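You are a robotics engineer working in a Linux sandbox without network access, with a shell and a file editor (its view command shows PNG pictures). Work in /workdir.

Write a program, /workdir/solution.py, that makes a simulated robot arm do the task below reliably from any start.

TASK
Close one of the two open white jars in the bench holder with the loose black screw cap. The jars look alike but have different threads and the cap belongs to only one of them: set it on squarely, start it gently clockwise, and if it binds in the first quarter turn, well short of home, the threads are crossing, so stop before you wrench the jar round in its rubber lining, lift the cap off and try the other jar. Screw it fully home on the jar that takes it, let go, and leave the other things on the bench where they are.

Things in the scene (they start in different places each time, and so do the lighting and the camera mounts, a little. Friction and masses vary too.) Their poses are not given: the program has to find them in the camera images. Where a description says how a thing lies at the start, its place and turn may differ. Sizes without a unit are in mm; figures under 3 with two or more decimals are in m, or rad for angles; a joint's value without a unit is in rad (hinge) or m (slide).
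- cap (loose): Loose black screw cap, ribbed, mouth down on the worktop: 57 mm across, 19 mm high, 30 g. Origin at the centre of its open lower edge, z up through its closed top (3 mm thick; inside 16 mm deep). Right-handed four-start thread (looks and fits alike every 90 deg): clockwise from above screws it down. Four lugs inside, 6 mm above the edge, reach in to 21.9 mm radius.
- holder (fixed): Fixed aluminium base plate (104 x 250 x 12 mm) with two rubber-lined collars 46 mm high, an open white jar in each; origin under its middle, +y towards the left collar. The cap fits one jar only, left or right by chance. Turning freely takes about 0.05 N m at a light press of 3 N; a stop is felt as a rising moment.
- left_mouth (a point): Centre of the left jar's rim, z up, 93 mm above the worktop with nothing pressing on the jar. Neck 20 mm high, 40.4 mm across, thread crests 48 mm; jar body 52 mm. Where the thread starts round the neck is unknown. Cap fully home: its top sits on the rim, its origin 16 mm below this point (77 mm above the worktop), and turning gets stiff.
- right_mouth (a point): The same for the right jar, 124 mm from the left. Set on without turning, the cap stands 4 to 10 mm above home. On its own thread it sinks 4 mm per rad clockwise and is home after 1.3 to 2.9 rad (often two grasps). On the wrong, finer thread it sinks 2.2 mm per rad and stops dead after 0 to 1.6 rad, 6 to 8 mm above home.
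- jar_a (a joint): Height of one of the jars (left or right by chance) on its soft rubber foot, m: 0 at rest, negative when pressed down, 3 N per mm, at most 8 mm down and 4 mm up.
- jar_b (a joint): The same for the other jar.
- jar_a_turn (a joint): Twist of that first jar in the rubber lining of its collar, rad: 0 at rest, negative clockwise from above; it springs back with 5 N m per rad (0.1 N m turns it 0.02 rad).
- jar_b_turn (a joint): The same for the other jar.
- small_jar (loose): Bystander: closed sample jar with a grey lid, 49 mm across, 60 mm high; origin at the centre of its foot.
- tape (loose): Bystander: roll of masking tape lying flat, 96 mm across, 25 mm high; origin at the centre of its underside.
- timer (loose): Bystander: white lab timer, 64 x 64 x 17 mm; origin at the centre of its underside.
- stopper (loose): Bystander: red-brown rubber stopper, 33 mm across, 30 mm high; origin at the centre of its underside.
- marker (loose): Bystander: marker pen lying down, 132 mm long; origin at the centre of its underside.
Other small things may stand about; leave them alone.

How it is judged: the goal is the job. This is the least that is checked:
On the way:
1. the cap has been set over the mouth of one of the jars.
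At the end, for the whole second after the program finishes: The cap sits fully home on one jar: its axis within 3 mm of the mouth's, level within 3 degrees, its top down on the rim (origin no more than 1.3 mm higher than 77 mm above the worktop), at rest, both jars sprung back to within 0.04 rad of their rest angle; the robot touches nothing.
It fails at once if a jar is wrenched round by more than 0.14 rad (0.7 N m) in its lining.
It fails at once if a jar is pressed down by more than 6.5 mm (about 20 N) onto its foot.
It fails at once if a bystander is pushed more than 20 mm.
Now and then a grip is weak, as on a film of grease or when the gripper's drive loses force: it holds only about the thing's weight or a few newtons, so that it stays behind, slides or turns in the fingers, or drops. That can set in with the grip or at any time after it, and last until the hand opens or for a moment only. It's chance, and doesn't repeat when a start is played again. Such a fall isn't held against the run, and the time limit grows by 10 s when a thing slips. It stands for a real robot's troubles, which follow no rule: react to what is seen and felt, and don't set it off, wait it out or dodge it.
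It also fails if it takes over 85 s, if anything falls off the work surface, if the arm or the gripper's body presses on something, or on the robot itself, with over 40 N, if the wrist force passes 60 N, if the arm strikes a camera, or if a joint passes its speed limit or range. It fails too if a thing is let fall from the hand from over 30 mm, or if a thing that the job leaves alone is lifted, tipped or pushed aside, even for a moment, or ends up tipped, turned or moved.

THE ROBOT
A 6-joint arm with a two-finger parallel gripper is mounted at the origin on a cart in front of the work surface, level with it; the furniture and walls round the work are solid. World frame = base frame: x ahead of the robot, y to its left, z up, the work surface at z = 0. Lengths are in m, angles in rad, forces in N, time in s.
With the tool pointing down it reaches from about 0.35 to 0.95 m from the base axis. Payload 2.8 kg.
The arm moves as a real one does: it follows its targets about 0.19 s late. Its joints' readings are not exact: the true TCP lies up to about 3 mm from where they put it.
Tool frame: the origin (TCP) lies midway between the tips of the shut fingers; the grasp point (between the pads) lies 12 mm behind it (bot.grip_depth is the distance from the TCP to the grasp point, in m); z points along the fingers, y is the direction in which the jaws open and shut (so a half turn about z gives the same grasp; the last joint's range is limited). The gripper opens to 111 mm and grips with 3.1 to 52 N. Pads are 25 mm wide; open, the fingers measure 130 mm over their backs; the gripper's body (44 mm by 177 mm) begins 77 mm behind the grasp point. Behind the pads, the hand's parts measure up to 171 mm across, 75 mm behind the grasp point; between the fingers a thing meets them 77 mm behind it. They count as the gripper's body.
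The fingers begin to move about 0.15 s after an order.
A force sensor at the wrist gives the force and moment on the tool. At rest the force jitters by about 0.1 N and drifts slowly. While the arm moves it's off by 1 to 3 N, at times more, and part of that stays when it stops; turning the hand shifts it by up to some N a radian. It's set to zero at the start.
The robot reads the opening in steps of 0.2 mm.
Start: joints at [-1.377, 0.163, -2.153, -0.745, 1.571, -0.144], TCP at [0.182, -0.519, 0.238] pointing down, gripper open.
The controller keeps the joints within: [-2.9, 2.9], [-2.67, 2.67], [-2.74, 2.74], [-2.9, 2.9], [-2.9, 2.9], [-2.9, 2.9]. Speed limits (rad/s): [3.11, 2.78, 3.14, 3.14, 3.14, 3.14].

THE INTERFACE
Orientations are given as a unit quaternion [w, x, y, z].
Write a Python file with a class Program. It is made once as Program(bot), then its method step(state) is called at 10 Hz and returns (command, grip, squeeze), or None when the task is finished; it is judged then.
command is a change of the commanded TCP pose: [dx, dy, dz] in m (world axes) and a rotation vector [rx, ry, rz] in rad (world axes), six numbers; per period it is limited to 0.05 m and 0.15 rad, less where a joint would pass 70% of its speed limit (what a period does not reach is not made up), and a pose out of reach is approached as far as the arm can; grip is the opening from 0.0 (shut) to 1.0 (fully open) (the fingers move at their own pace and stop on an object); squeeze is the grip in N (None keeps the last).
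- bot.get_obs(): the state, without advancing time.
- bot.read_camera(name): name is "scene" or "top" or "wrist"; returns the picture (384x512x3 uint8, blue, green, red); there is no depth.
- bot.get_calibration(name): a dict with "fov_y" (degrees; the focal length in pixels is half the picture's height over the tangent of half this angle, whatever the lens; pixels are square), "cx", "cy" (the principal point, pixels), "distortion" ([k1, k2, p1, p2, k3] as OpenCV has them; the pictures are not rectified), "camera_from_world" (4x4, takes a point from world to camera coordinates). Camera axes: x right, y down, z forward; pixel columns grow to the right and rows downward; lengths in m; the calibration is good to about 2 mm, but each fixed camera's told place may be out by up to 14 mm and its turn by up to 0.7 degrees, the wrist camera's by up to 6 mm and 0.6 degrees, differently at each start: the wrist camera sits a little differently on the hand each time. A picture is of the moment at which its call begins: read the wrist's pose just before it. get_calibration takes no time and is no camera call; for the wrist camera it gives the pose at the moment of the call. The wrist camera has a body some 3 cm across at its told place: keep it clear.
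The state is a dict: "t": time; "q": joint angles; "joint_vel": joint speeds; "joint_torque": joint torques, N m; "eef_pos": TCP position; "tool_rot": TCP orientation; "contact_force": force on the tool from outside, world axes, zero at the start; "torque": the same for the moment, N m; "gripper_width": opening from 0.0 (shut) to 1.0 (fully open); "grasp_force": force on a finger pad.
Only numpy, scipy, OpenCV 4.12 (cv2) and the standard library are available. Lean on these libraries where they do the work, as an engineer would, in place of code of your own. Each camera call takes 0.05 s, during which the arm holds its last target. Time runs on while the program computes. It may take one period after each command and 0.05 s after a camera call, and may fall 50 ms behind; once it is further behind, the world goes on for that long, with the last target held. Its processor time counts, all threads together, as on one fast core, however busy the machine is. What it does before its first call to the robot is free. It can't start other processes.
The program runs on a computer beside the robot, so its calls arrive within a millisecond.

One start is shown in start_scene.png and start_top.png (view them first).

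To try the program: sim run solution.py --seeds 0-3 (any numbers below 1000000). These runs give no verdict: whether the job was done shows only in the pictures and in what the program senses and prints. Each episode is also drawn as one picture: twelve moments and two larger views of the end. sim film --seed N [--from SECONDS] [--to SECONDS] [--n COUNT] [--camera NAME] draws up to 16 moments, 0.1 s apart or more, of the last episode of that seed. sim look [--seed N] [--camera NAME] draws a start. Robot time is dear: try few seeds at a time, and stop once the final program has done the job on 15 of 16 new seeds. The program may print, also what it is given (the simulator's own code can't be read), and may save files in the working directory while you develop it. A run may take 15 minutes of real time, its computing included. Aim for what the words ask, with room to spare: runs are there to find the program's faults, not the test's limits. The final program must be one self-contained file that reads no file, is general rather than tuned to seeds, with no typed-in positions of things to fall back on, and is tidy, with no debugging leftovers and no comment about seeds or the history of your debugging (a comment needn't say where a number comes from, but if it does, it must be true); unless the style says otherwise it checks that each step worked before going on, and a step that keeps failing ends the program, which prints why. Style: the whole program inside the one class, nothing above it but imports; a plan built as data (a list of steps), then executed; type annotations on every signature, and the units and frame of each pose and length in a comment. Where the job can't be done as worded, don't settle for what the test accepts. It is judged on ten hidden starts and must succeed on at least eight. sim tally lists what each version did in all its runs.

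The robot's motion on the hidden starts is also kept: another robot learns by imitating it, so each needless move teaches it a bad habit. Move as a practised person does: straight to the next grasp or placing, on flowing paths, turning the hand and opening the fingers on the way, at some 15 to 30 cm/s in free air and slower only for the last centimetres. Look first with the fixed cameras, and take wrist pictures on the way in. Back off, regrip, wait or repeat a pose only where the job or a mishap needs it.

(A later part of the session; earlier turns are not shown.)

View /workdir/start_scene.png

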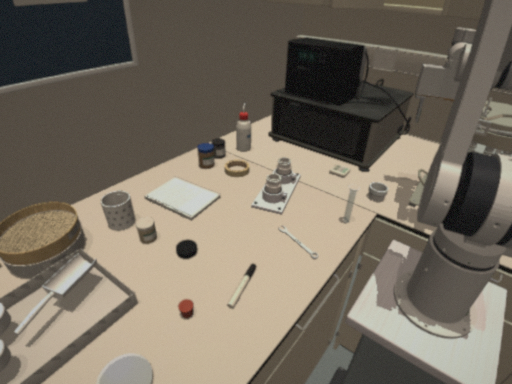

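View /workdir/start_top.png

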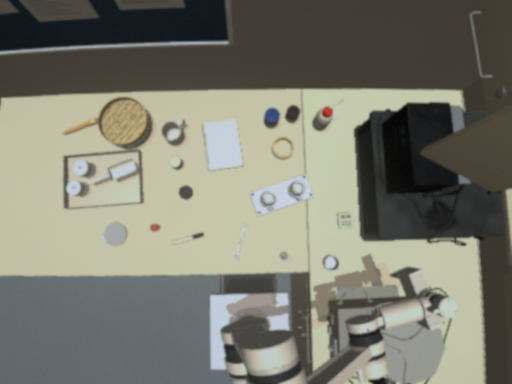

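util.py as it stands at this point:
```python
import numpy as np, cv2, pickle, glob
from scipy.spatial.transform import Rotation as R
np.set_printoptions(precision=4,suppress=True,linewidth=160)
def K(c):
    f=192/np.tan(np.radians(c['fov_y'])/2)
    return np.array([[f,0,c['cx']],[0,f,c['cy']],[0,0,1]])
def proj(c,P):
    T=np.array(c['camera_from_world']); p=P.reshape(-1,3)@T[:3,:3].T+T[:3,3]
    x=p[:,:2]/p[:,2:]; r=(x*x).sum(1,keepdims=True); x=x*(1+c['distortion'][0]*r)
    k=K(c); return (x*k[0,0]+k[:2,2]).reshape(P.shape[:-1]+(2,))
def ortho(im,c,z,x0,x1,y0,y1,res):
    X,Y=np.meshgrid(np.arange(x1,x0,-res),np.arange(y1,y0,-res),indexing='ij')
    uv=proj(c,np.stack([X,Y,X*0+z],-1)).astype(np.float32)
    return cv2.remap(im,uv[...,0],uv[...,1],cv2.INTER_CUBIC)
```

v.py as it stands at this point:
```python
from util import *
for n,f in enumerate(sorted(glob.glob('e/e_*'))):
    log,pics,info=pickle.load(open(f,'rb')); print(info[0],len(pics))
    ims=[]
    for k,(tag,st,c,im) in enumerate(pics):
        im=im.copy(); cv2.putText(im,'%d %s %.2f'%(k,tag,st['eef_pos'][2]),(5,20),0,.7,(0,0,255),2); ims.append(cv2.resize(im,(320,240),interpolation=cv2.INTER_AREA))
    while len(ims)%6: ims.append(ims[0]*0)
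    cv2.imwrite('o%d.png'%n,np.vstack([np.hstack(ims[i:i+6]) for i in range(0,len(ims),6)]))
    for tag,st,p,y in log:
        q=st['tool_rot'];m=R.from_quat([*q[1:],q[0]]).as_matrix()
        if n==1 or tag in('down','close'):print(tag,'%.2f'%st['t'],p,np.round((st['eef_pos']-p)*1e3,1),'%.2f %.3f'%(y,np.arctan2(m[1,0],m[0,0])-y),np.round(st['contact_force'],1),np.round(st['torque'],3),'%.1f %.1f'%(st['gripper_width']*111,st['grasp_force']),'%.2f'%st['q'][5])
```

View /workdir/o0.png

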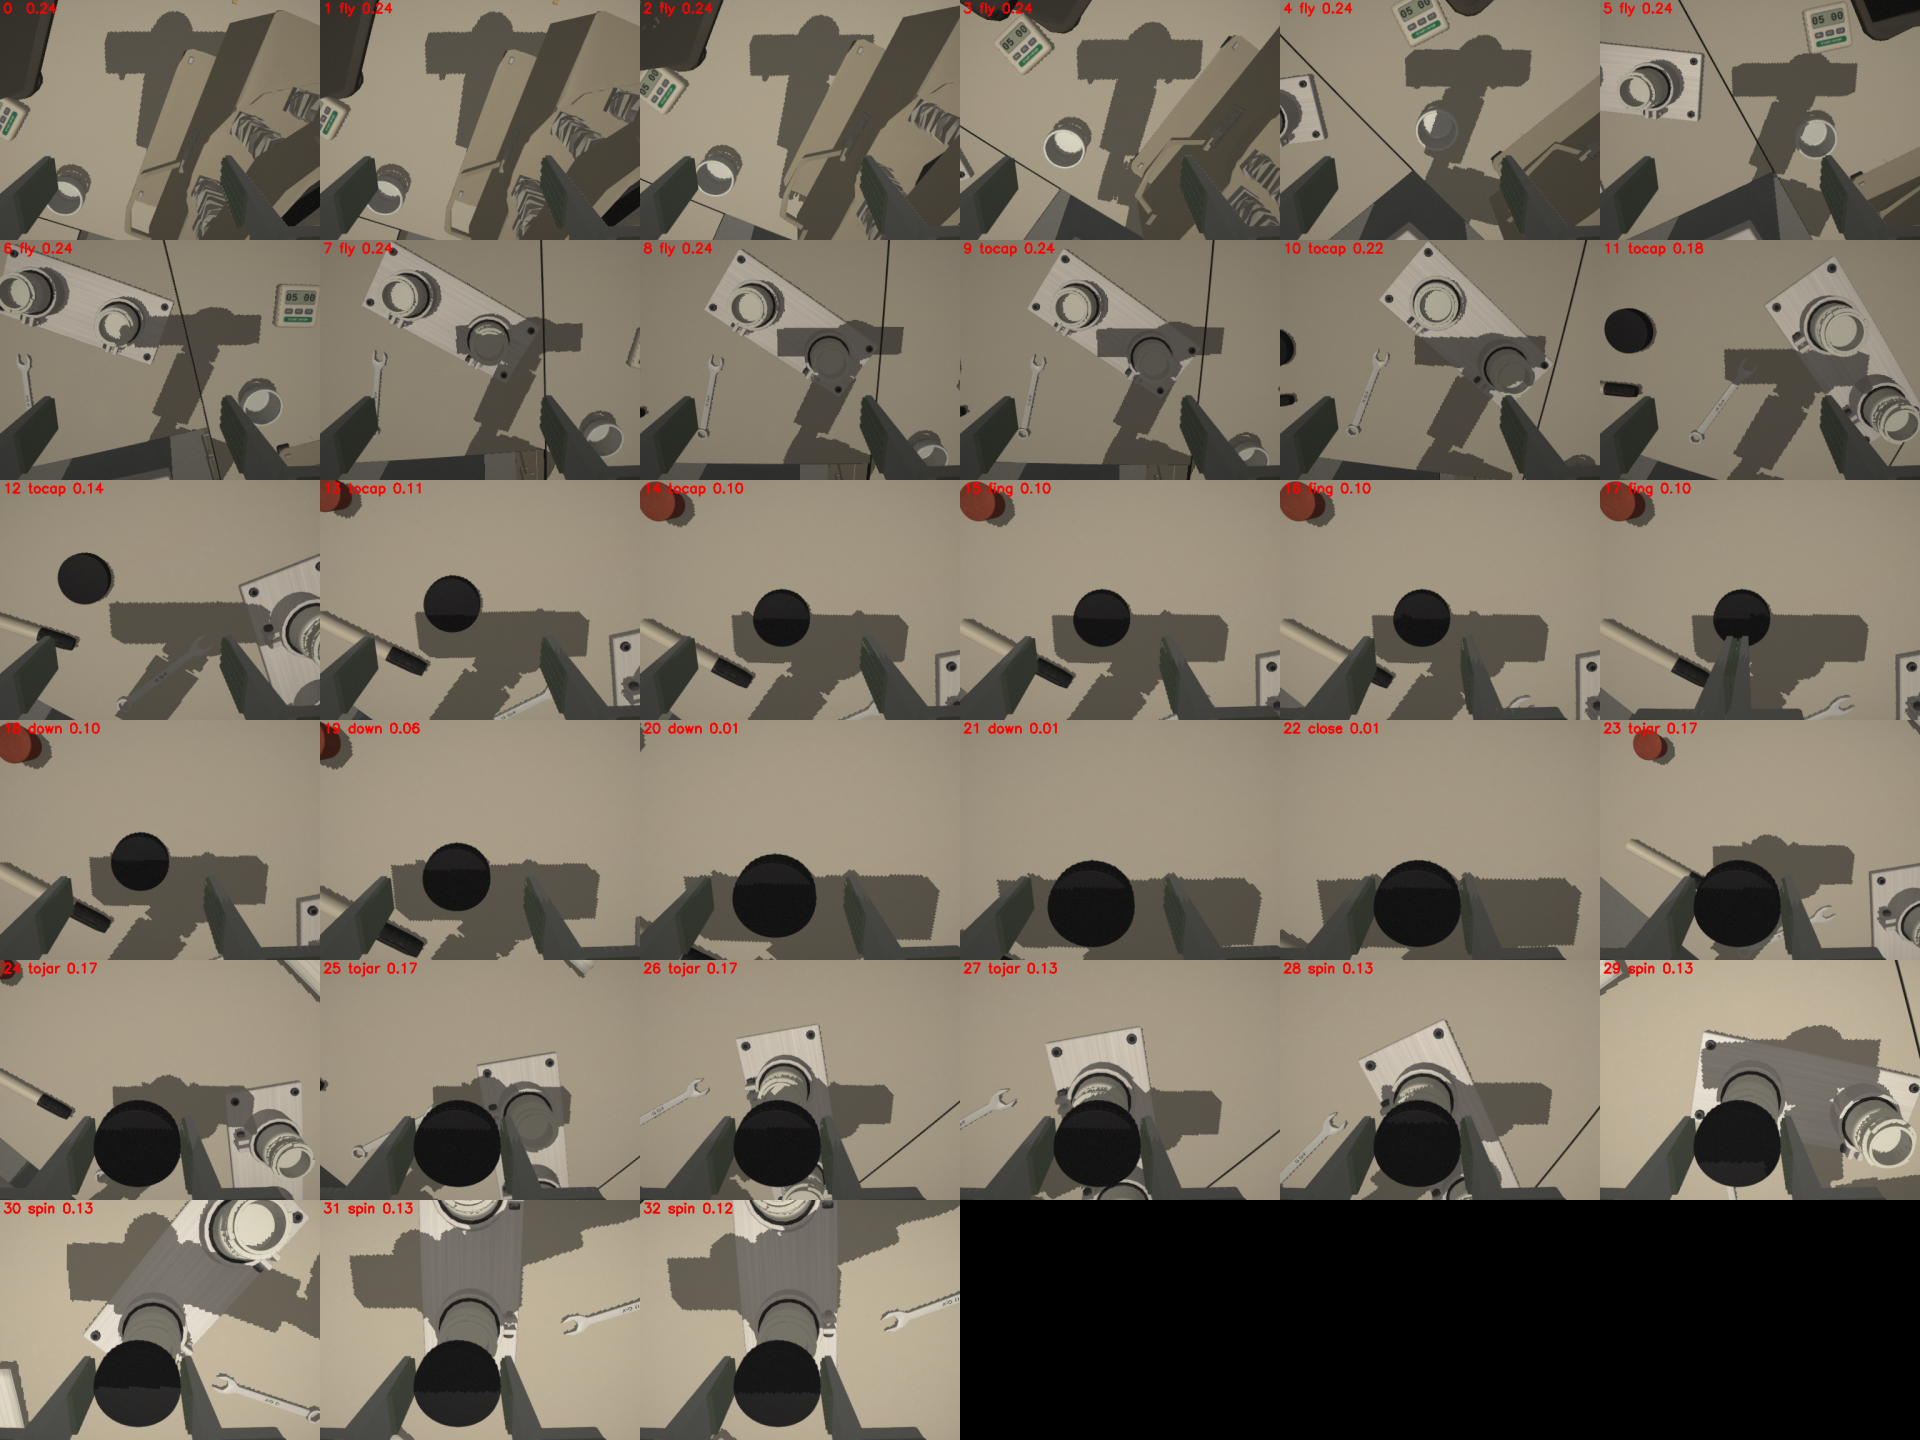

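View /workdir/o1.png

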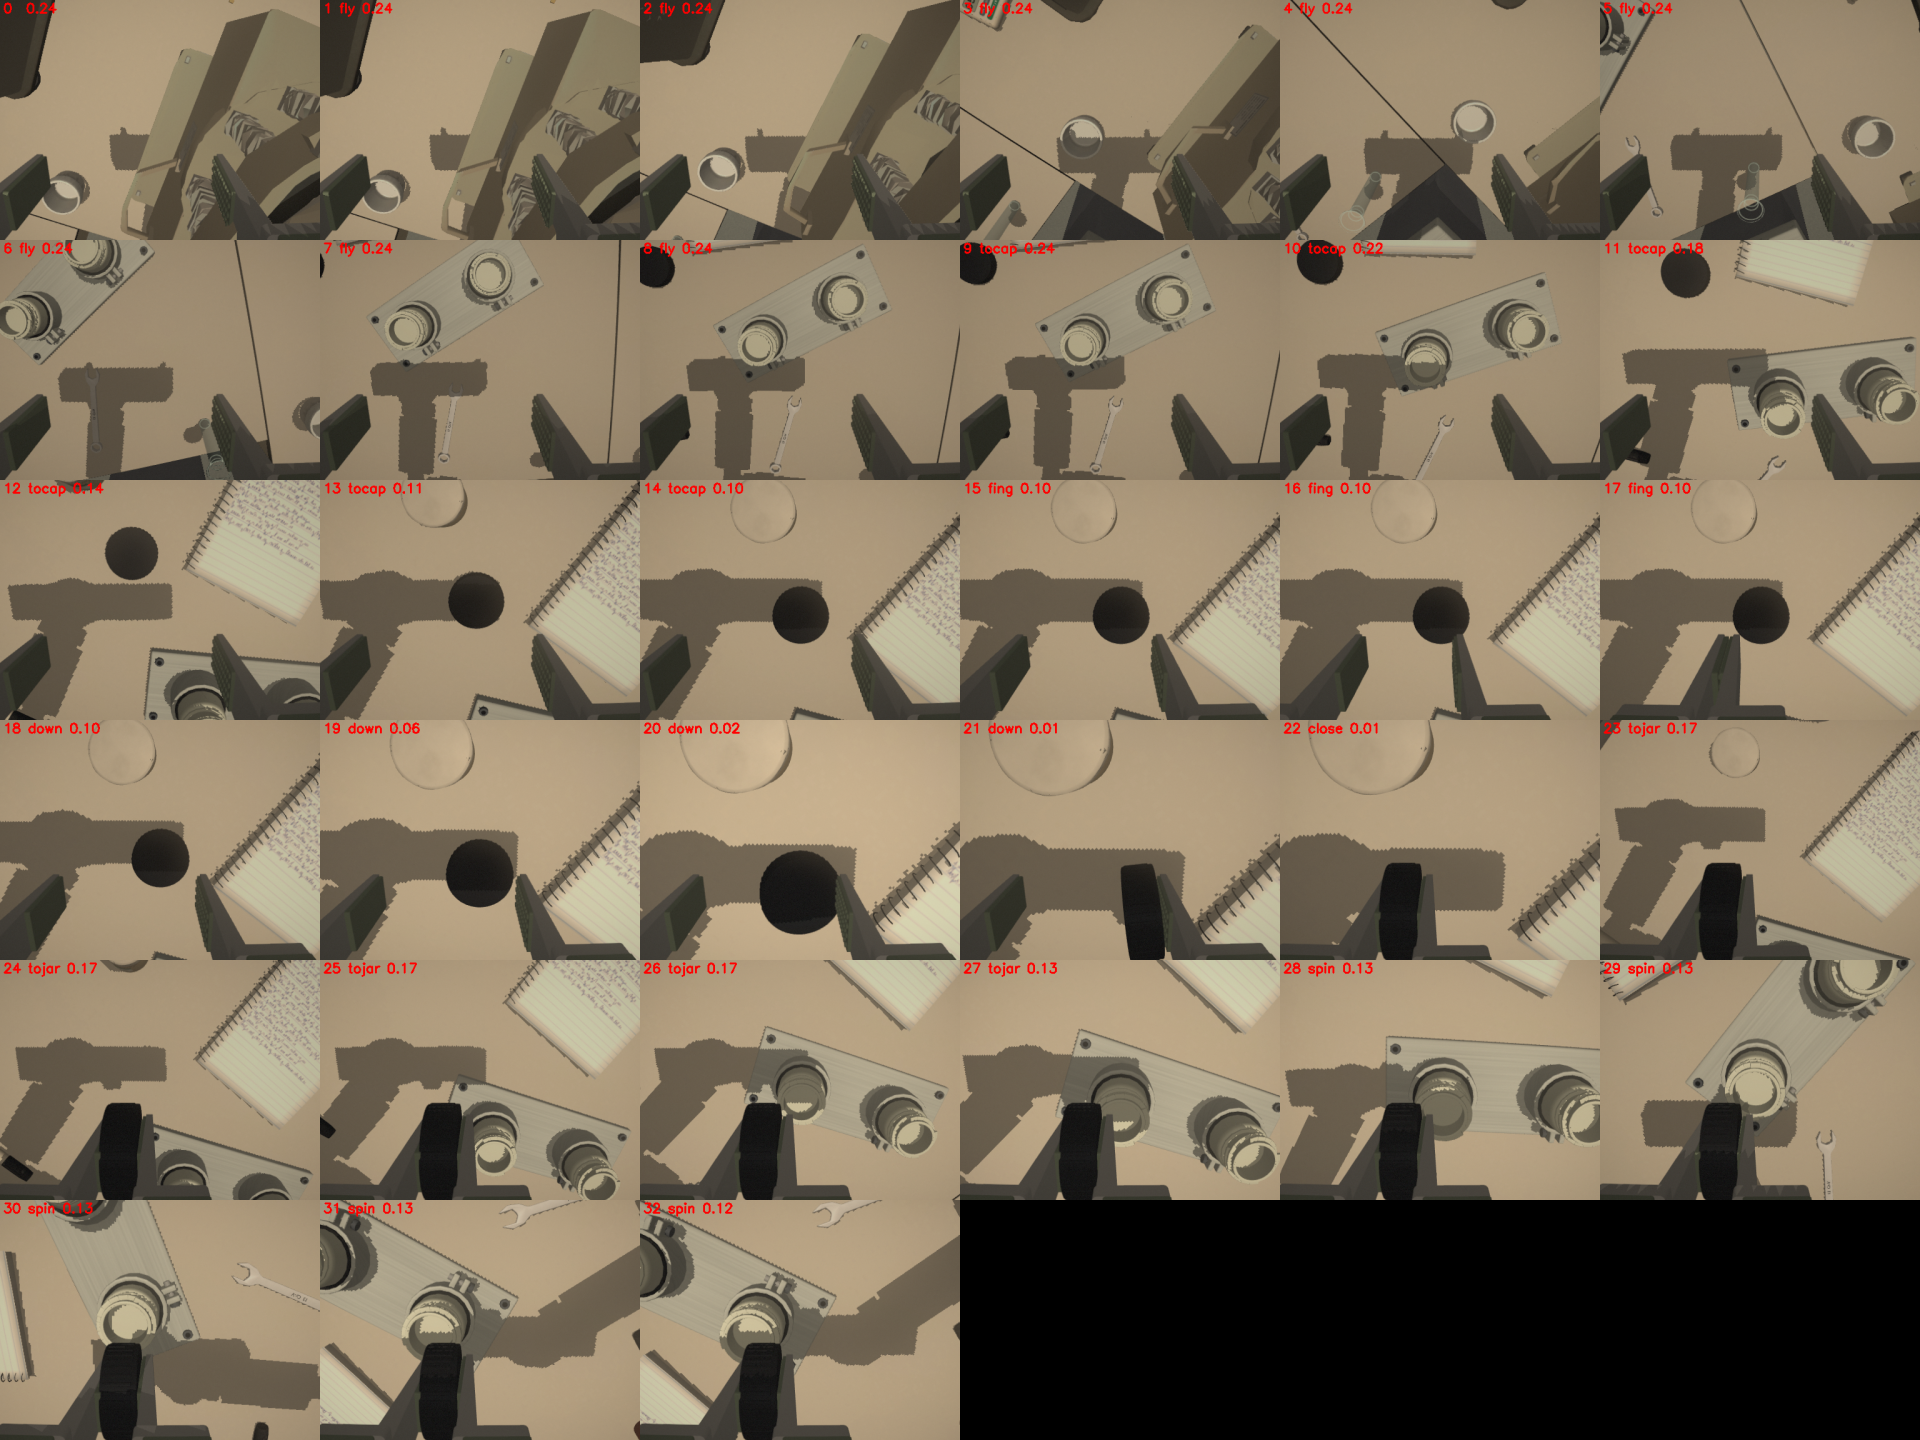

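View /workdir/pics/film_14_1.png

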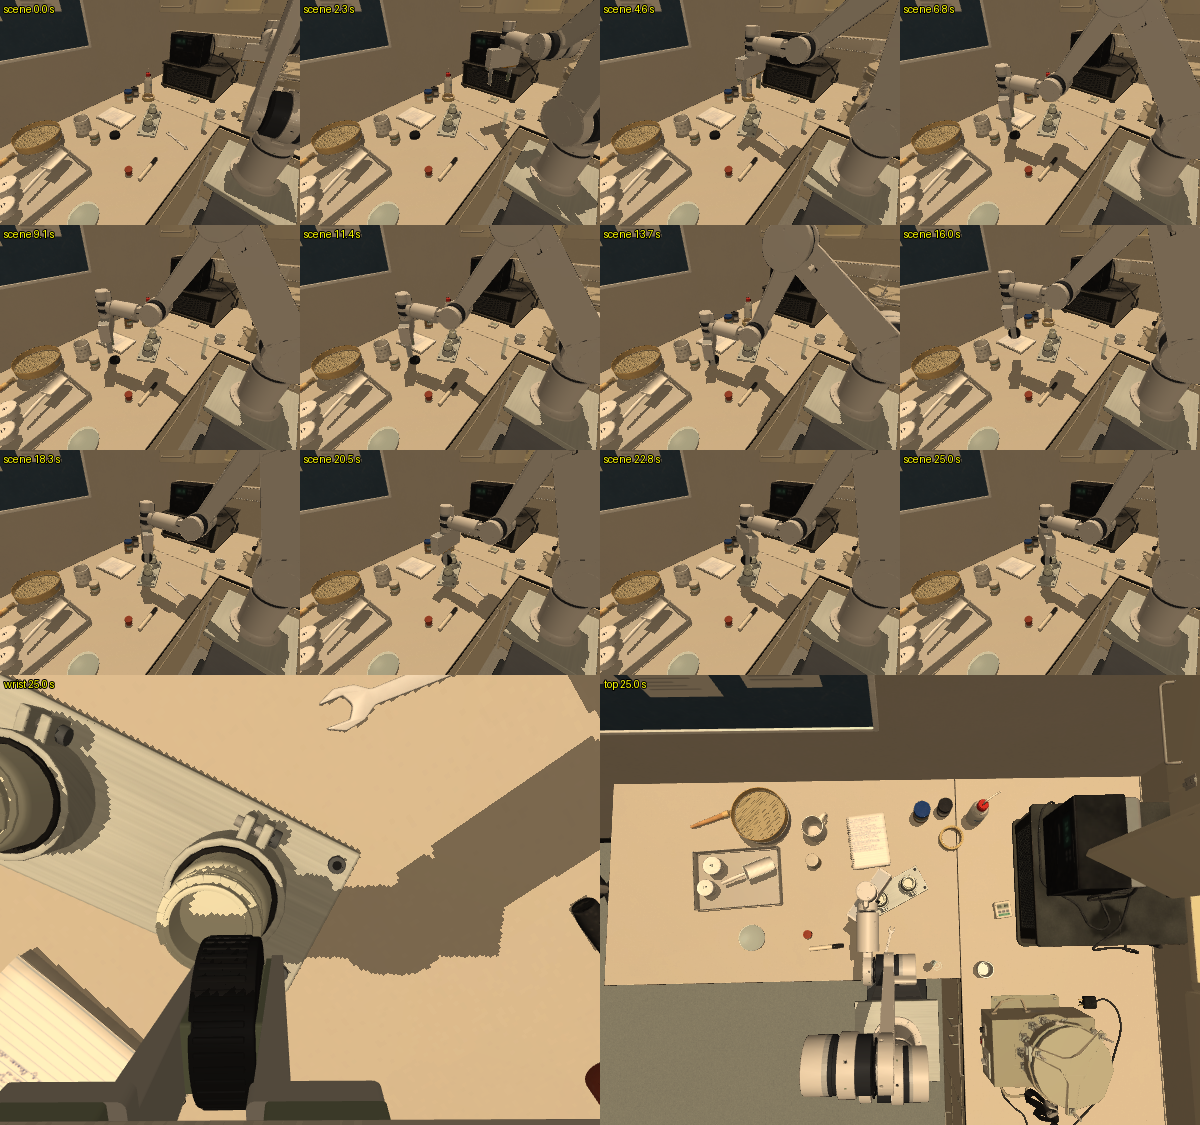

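```bash
cd /workdir; cat > v.py <<'E'
from util import *
F=sorted(glob.glob('e/e_*'))
a=pickle.load(open(F[0],'rb'))[1];b=pickle.load(open(F[1],'rb'))[1]
g=lambda im:cv2.resize((255*(im/255.)**.7).astype('u1'),None,fx=1.8,fy=1.8,interpolation=cv2.INTER_CUBIC)
cv2.imwrite('o.png',np.vstack([np.hstack([g(a[11][3]),g(a[27][3])]),np.hstack([g(b[27][3]),g(b[11][3])])]))
E
python3 v.py
```

View /workdir/o.png

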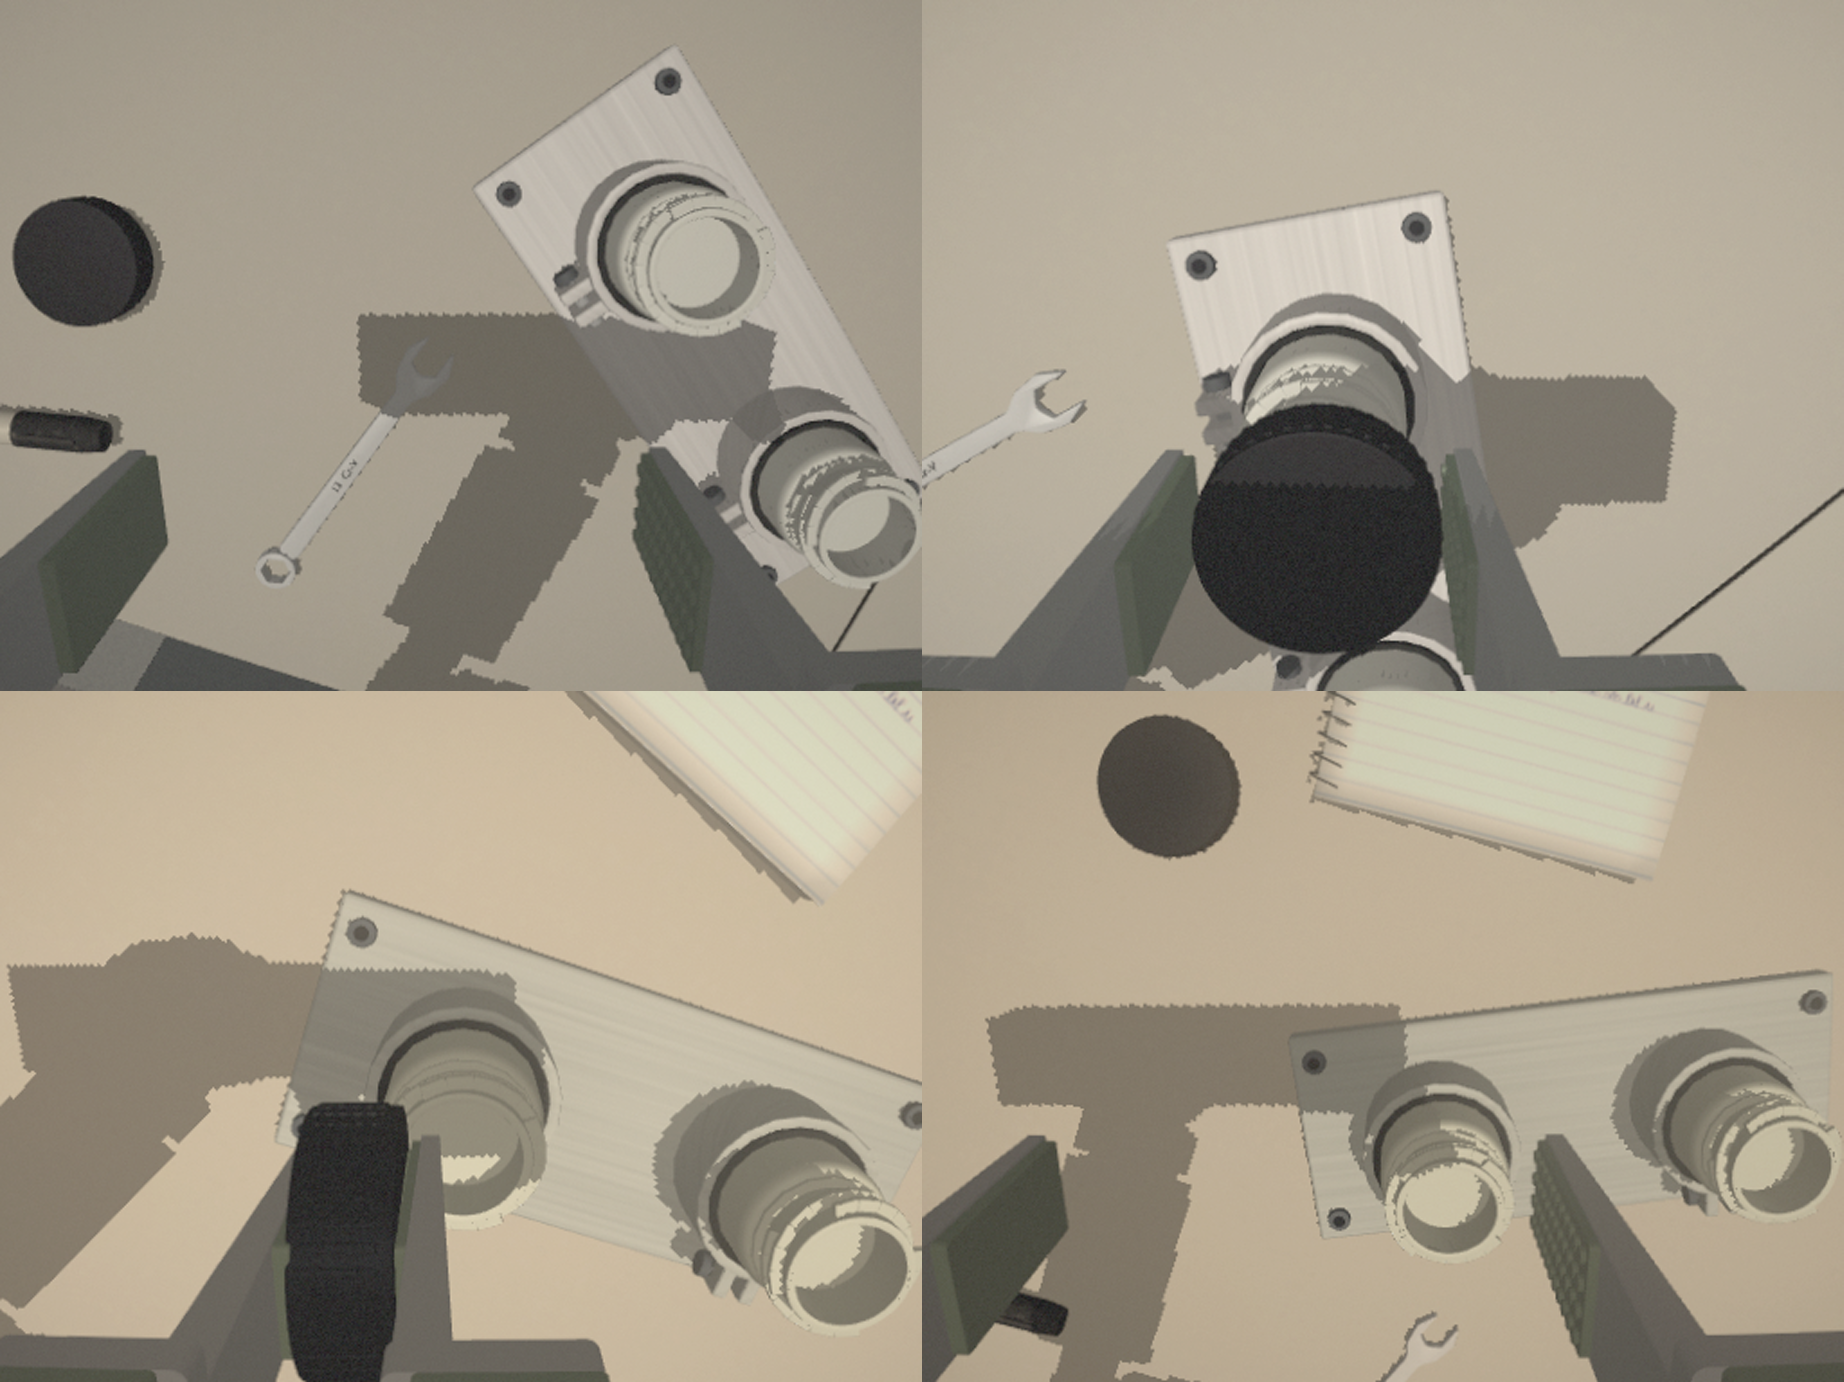

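```bash
cd /workdir; cat > ba.py <<'E'
from util import *
from scipy.optimize import least_squares
import time
def pose(st):
    q=st['tool_rot'];T=np.eye(4);T[:3,:3]=R.from_quat([*q[1:],q[0]]).as_matrix();T[:3,3]=st['eef_pos'];return T
def patch(im,c,ctr,half,res):
    a=np.arange(-half,half+res/2,res);X,Y=np.meshgrid(ctr[0]+a,ctr[1]+a,indexing='ij')
    uv=proj(c,np.stack([X,Y,X*0+ctr[2]],-1)).astype('f4')
    return cv2.remap(im,uv[...,0],uv[...,1],cv2.INTER_LINEAR),a
res=.0004
a=np.arange(-16,17)*res;d=np.hypot(*np.meshgrid(a,a))
tm=cv2.GaussianBlur((-(d<.0047).astype('f4')*.8-(d<.0024)*.45).astype('f4'),(0,0),1.2)
def screws(h,g=(.040,.113,.014)):
    c,s=np.cos(h[2]),np.sin(h[2]);return np.array([[h[0]+c*u*g[0]-s*w*g[1],h[1]+s*u*g[0]+c*w*g[1],g[2]] for u in(1,-1) for w in (1,-1)])
def find(im,c,p):
    g=np.log(im.mean(2).astype('f4')+5)
    P,a=patch(g,c,p,.036,res);m=cv2.matchTemplate(P,tm,cv2.TM_CCOEFF_NORMED);_,v,_,(j,i)=cv2.minMaxLoc(m)
    if not(0<i<len(m)-1 and 0<j<len(m)-1): return 0,p,P[:33,:33]
    di=.5*(m[i-1,j]-m[i+1,j])/(m[i-1,j]-2*v+m[i+1,j]);dj=.5*(m[i,j-1]-m[i,j+1])/(m[i,j-1]-2*v+m[i,j+1])
    return v,p+[a[i+16]+di*res,a[j+16]+dj*res,0],P[i:i+33,j:j+33]
if __name__=='__main__':
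  tiles=[]
  for f in sorted(glob.glob('e/e_*'))[:2]:
    log,pics,info=pickle.load(open(f,'rb'));h=info[1][1:]
    O=[]
    for n,(tag,st,c,im) in enumerate(pics):
        for k,p in enumerate(screws(h)):
            uv=proj(c,p)
            if not(-20<uv[0]<532 and -20<uv[1]<404): continue
            v,q,t=find(im,c,p)
            if v>.6: tiles.append(cv2.putText(cv2.resize(cv2.normalize(t,None,0,255,32).astype('u1'),(99,99)),'%.2f'%v,(0,12),0,.5,0))
            if v>.85:
                T=pose(st);C=np.linalg.inv(c['camera_from_world']);r=np.linalg.inv(C)@np.r_[q,1];O.append((n,k,T,np.linalg.inv(T)@C,r[:3]/r[2],v))
    M=np.mean([o[3] for o in O],0);print('mount spread',np.std([o[3] for o in O],0)[:3,3])
    def fun(x,full=False):
        Rm=M[:3,:3]@R.from_rotvec(x[3:6]).as_matrix();S=screws(x[6:9],x[9:12]);r=[]
        for n,k,T,_,ray,v in O:
            o=T[:3,:3]@(M[:3,3]+x[:3])+T[:3,3];d=T[:3,:3]@Rm@ray;r.append((o+d*(S[k,2]-o[2])/d[2]-S[k])[:2])
        if full: return np.array(r)
        return np.r_[np.ravel(r)/.0004,x[:3]/.004,x[3:6]/.007,(x[11]-.014)/.003]
    s=least_squares(fun,np.r_[np.zeros(6),h,.04,.113,.014],loss='soft_l1',x_scale=.001)
    print(s.x*1e3,'\n',np.sqrt(np.diag(np.linalg.inv(s.jac.T@s.jac)))*1e3)
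    r=fun(s.x,1)*1e3
    for n in sorted({o[0] for o in O}): print(n,pics[n][0],*[(o[1],q.round(1).tolist()) for o,q in zip(O,r) if o[0]==n])
  while len(tiles)%16: tiles.append(tiles[0]*0)
  cv2.imwrite('o.png',np.vstack([np.hstack(tiles[i:i+16]) for i in range(0,len(tiles),16)]))
E
python3 ba.py
```

View /workdir/o.png

```text
mount spread [0. 0. 0.]
[  -0.4712   -4.0056    1.6154    6.787     7.2249    1.5553  477.2885 -113.1749 -600.9197   39.8438  113.5357   14.9605] 
 [0.926  1.0752 2.6151 2.2888 2.9683 1.3499 0.3038 0.2869 1.6386 0.1008 0.1707 2.6075]
3 fly (3, [6.6, 14.6])
5 fly (1, [-0.7, 0.0]) (3, [-0.7, -0.6])
6 fly (1, [-0.2, -0.1]) (2, [0.4, 14.0]) (3, [-0.2, -0.3])
7 fly (0, [29.7, -19.6]) (1, [-0.0, -0.1]) (3, [-0.1, -0.0])
8 fly (0, [-0.0, -0.3]) (1, [0.1, -0.1]) (2, [-0.1, -0.6]) (3, [0.1, -0.1])
9 tocap (0, [-0.2, -0.4]) (1, [0.1, -0.2]) (2, [-0.0, -0.6]) (3, [0.1, -0.0])
10 tocap (0, [21.7, 12.7]) (1, [0.2, 0.7]) (2, [-0.1, -0.2])
11 tocap (0, [-0.2, 0.4]) (2, [-0.1, 0.4])
12 tocap (0, [10.9, -4.6]) (2, [-0.4, 0.7])
24 tojar (2, [0.1, 0.1])
25 tojar (0, [-0.1, 0.3])
26 tojar (0, [-0.2, 0.0]) (2, [0.1, -0.2])
27 tojar (0, [-0.4, 0.1]) (2, [0.0, -0.1])
28 spin (0, [-0.4, 0.3]) (2, [-0.0, 0.0])
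30 spin (3, [0.2, 0.3])
mount spread [0. 0. 0.]
[  2.5354   4.2983  -0.0012  -2.4096  -1.7925   1.9192 564.0478  -1.9853 477.6396  40.1685 113.8569  13.8895] 
 [0.9298 0.68   2.4504 2.6089 2.0713 2.2549 0.2662 0.2747 2.0995 0.1504 0.2504 2.4154]
5 fly (3, [-0.1, 0.1])
6 fly (3, [0.3, -0.1])
7 fly (0, [-0.2, -0.2]) (2, [-0.7, 1.0]) (3, [0.4, -0.2])
8 fly (0, [0.0, -0.2]) (2, [-0.0, -0.0])
9 tocap (0, [-0.0, -0.0]) (1, [0.2, -0.1]) (2, [-0.1, 0.1])
10 tocap (0, [0.0, -0.1]) (2, [0.3, -0.0])
11 tocap (0, [-0.4, -0.1])
26 tojar (0, [0.1, -0.1]) (3, [-26.7, 28.3])
27 tojar (0, [0.2, 0.2])
28 spin (0, [0.2, 0.2])
29 spin (0, [-0.0, 0.1]) (2, [-0.5, -0.8])
30 spin (2, [0.3, 0.1])
31 spin (2, [0.1, -0.0])
32 spin (2, [0.1, 0.1])
```

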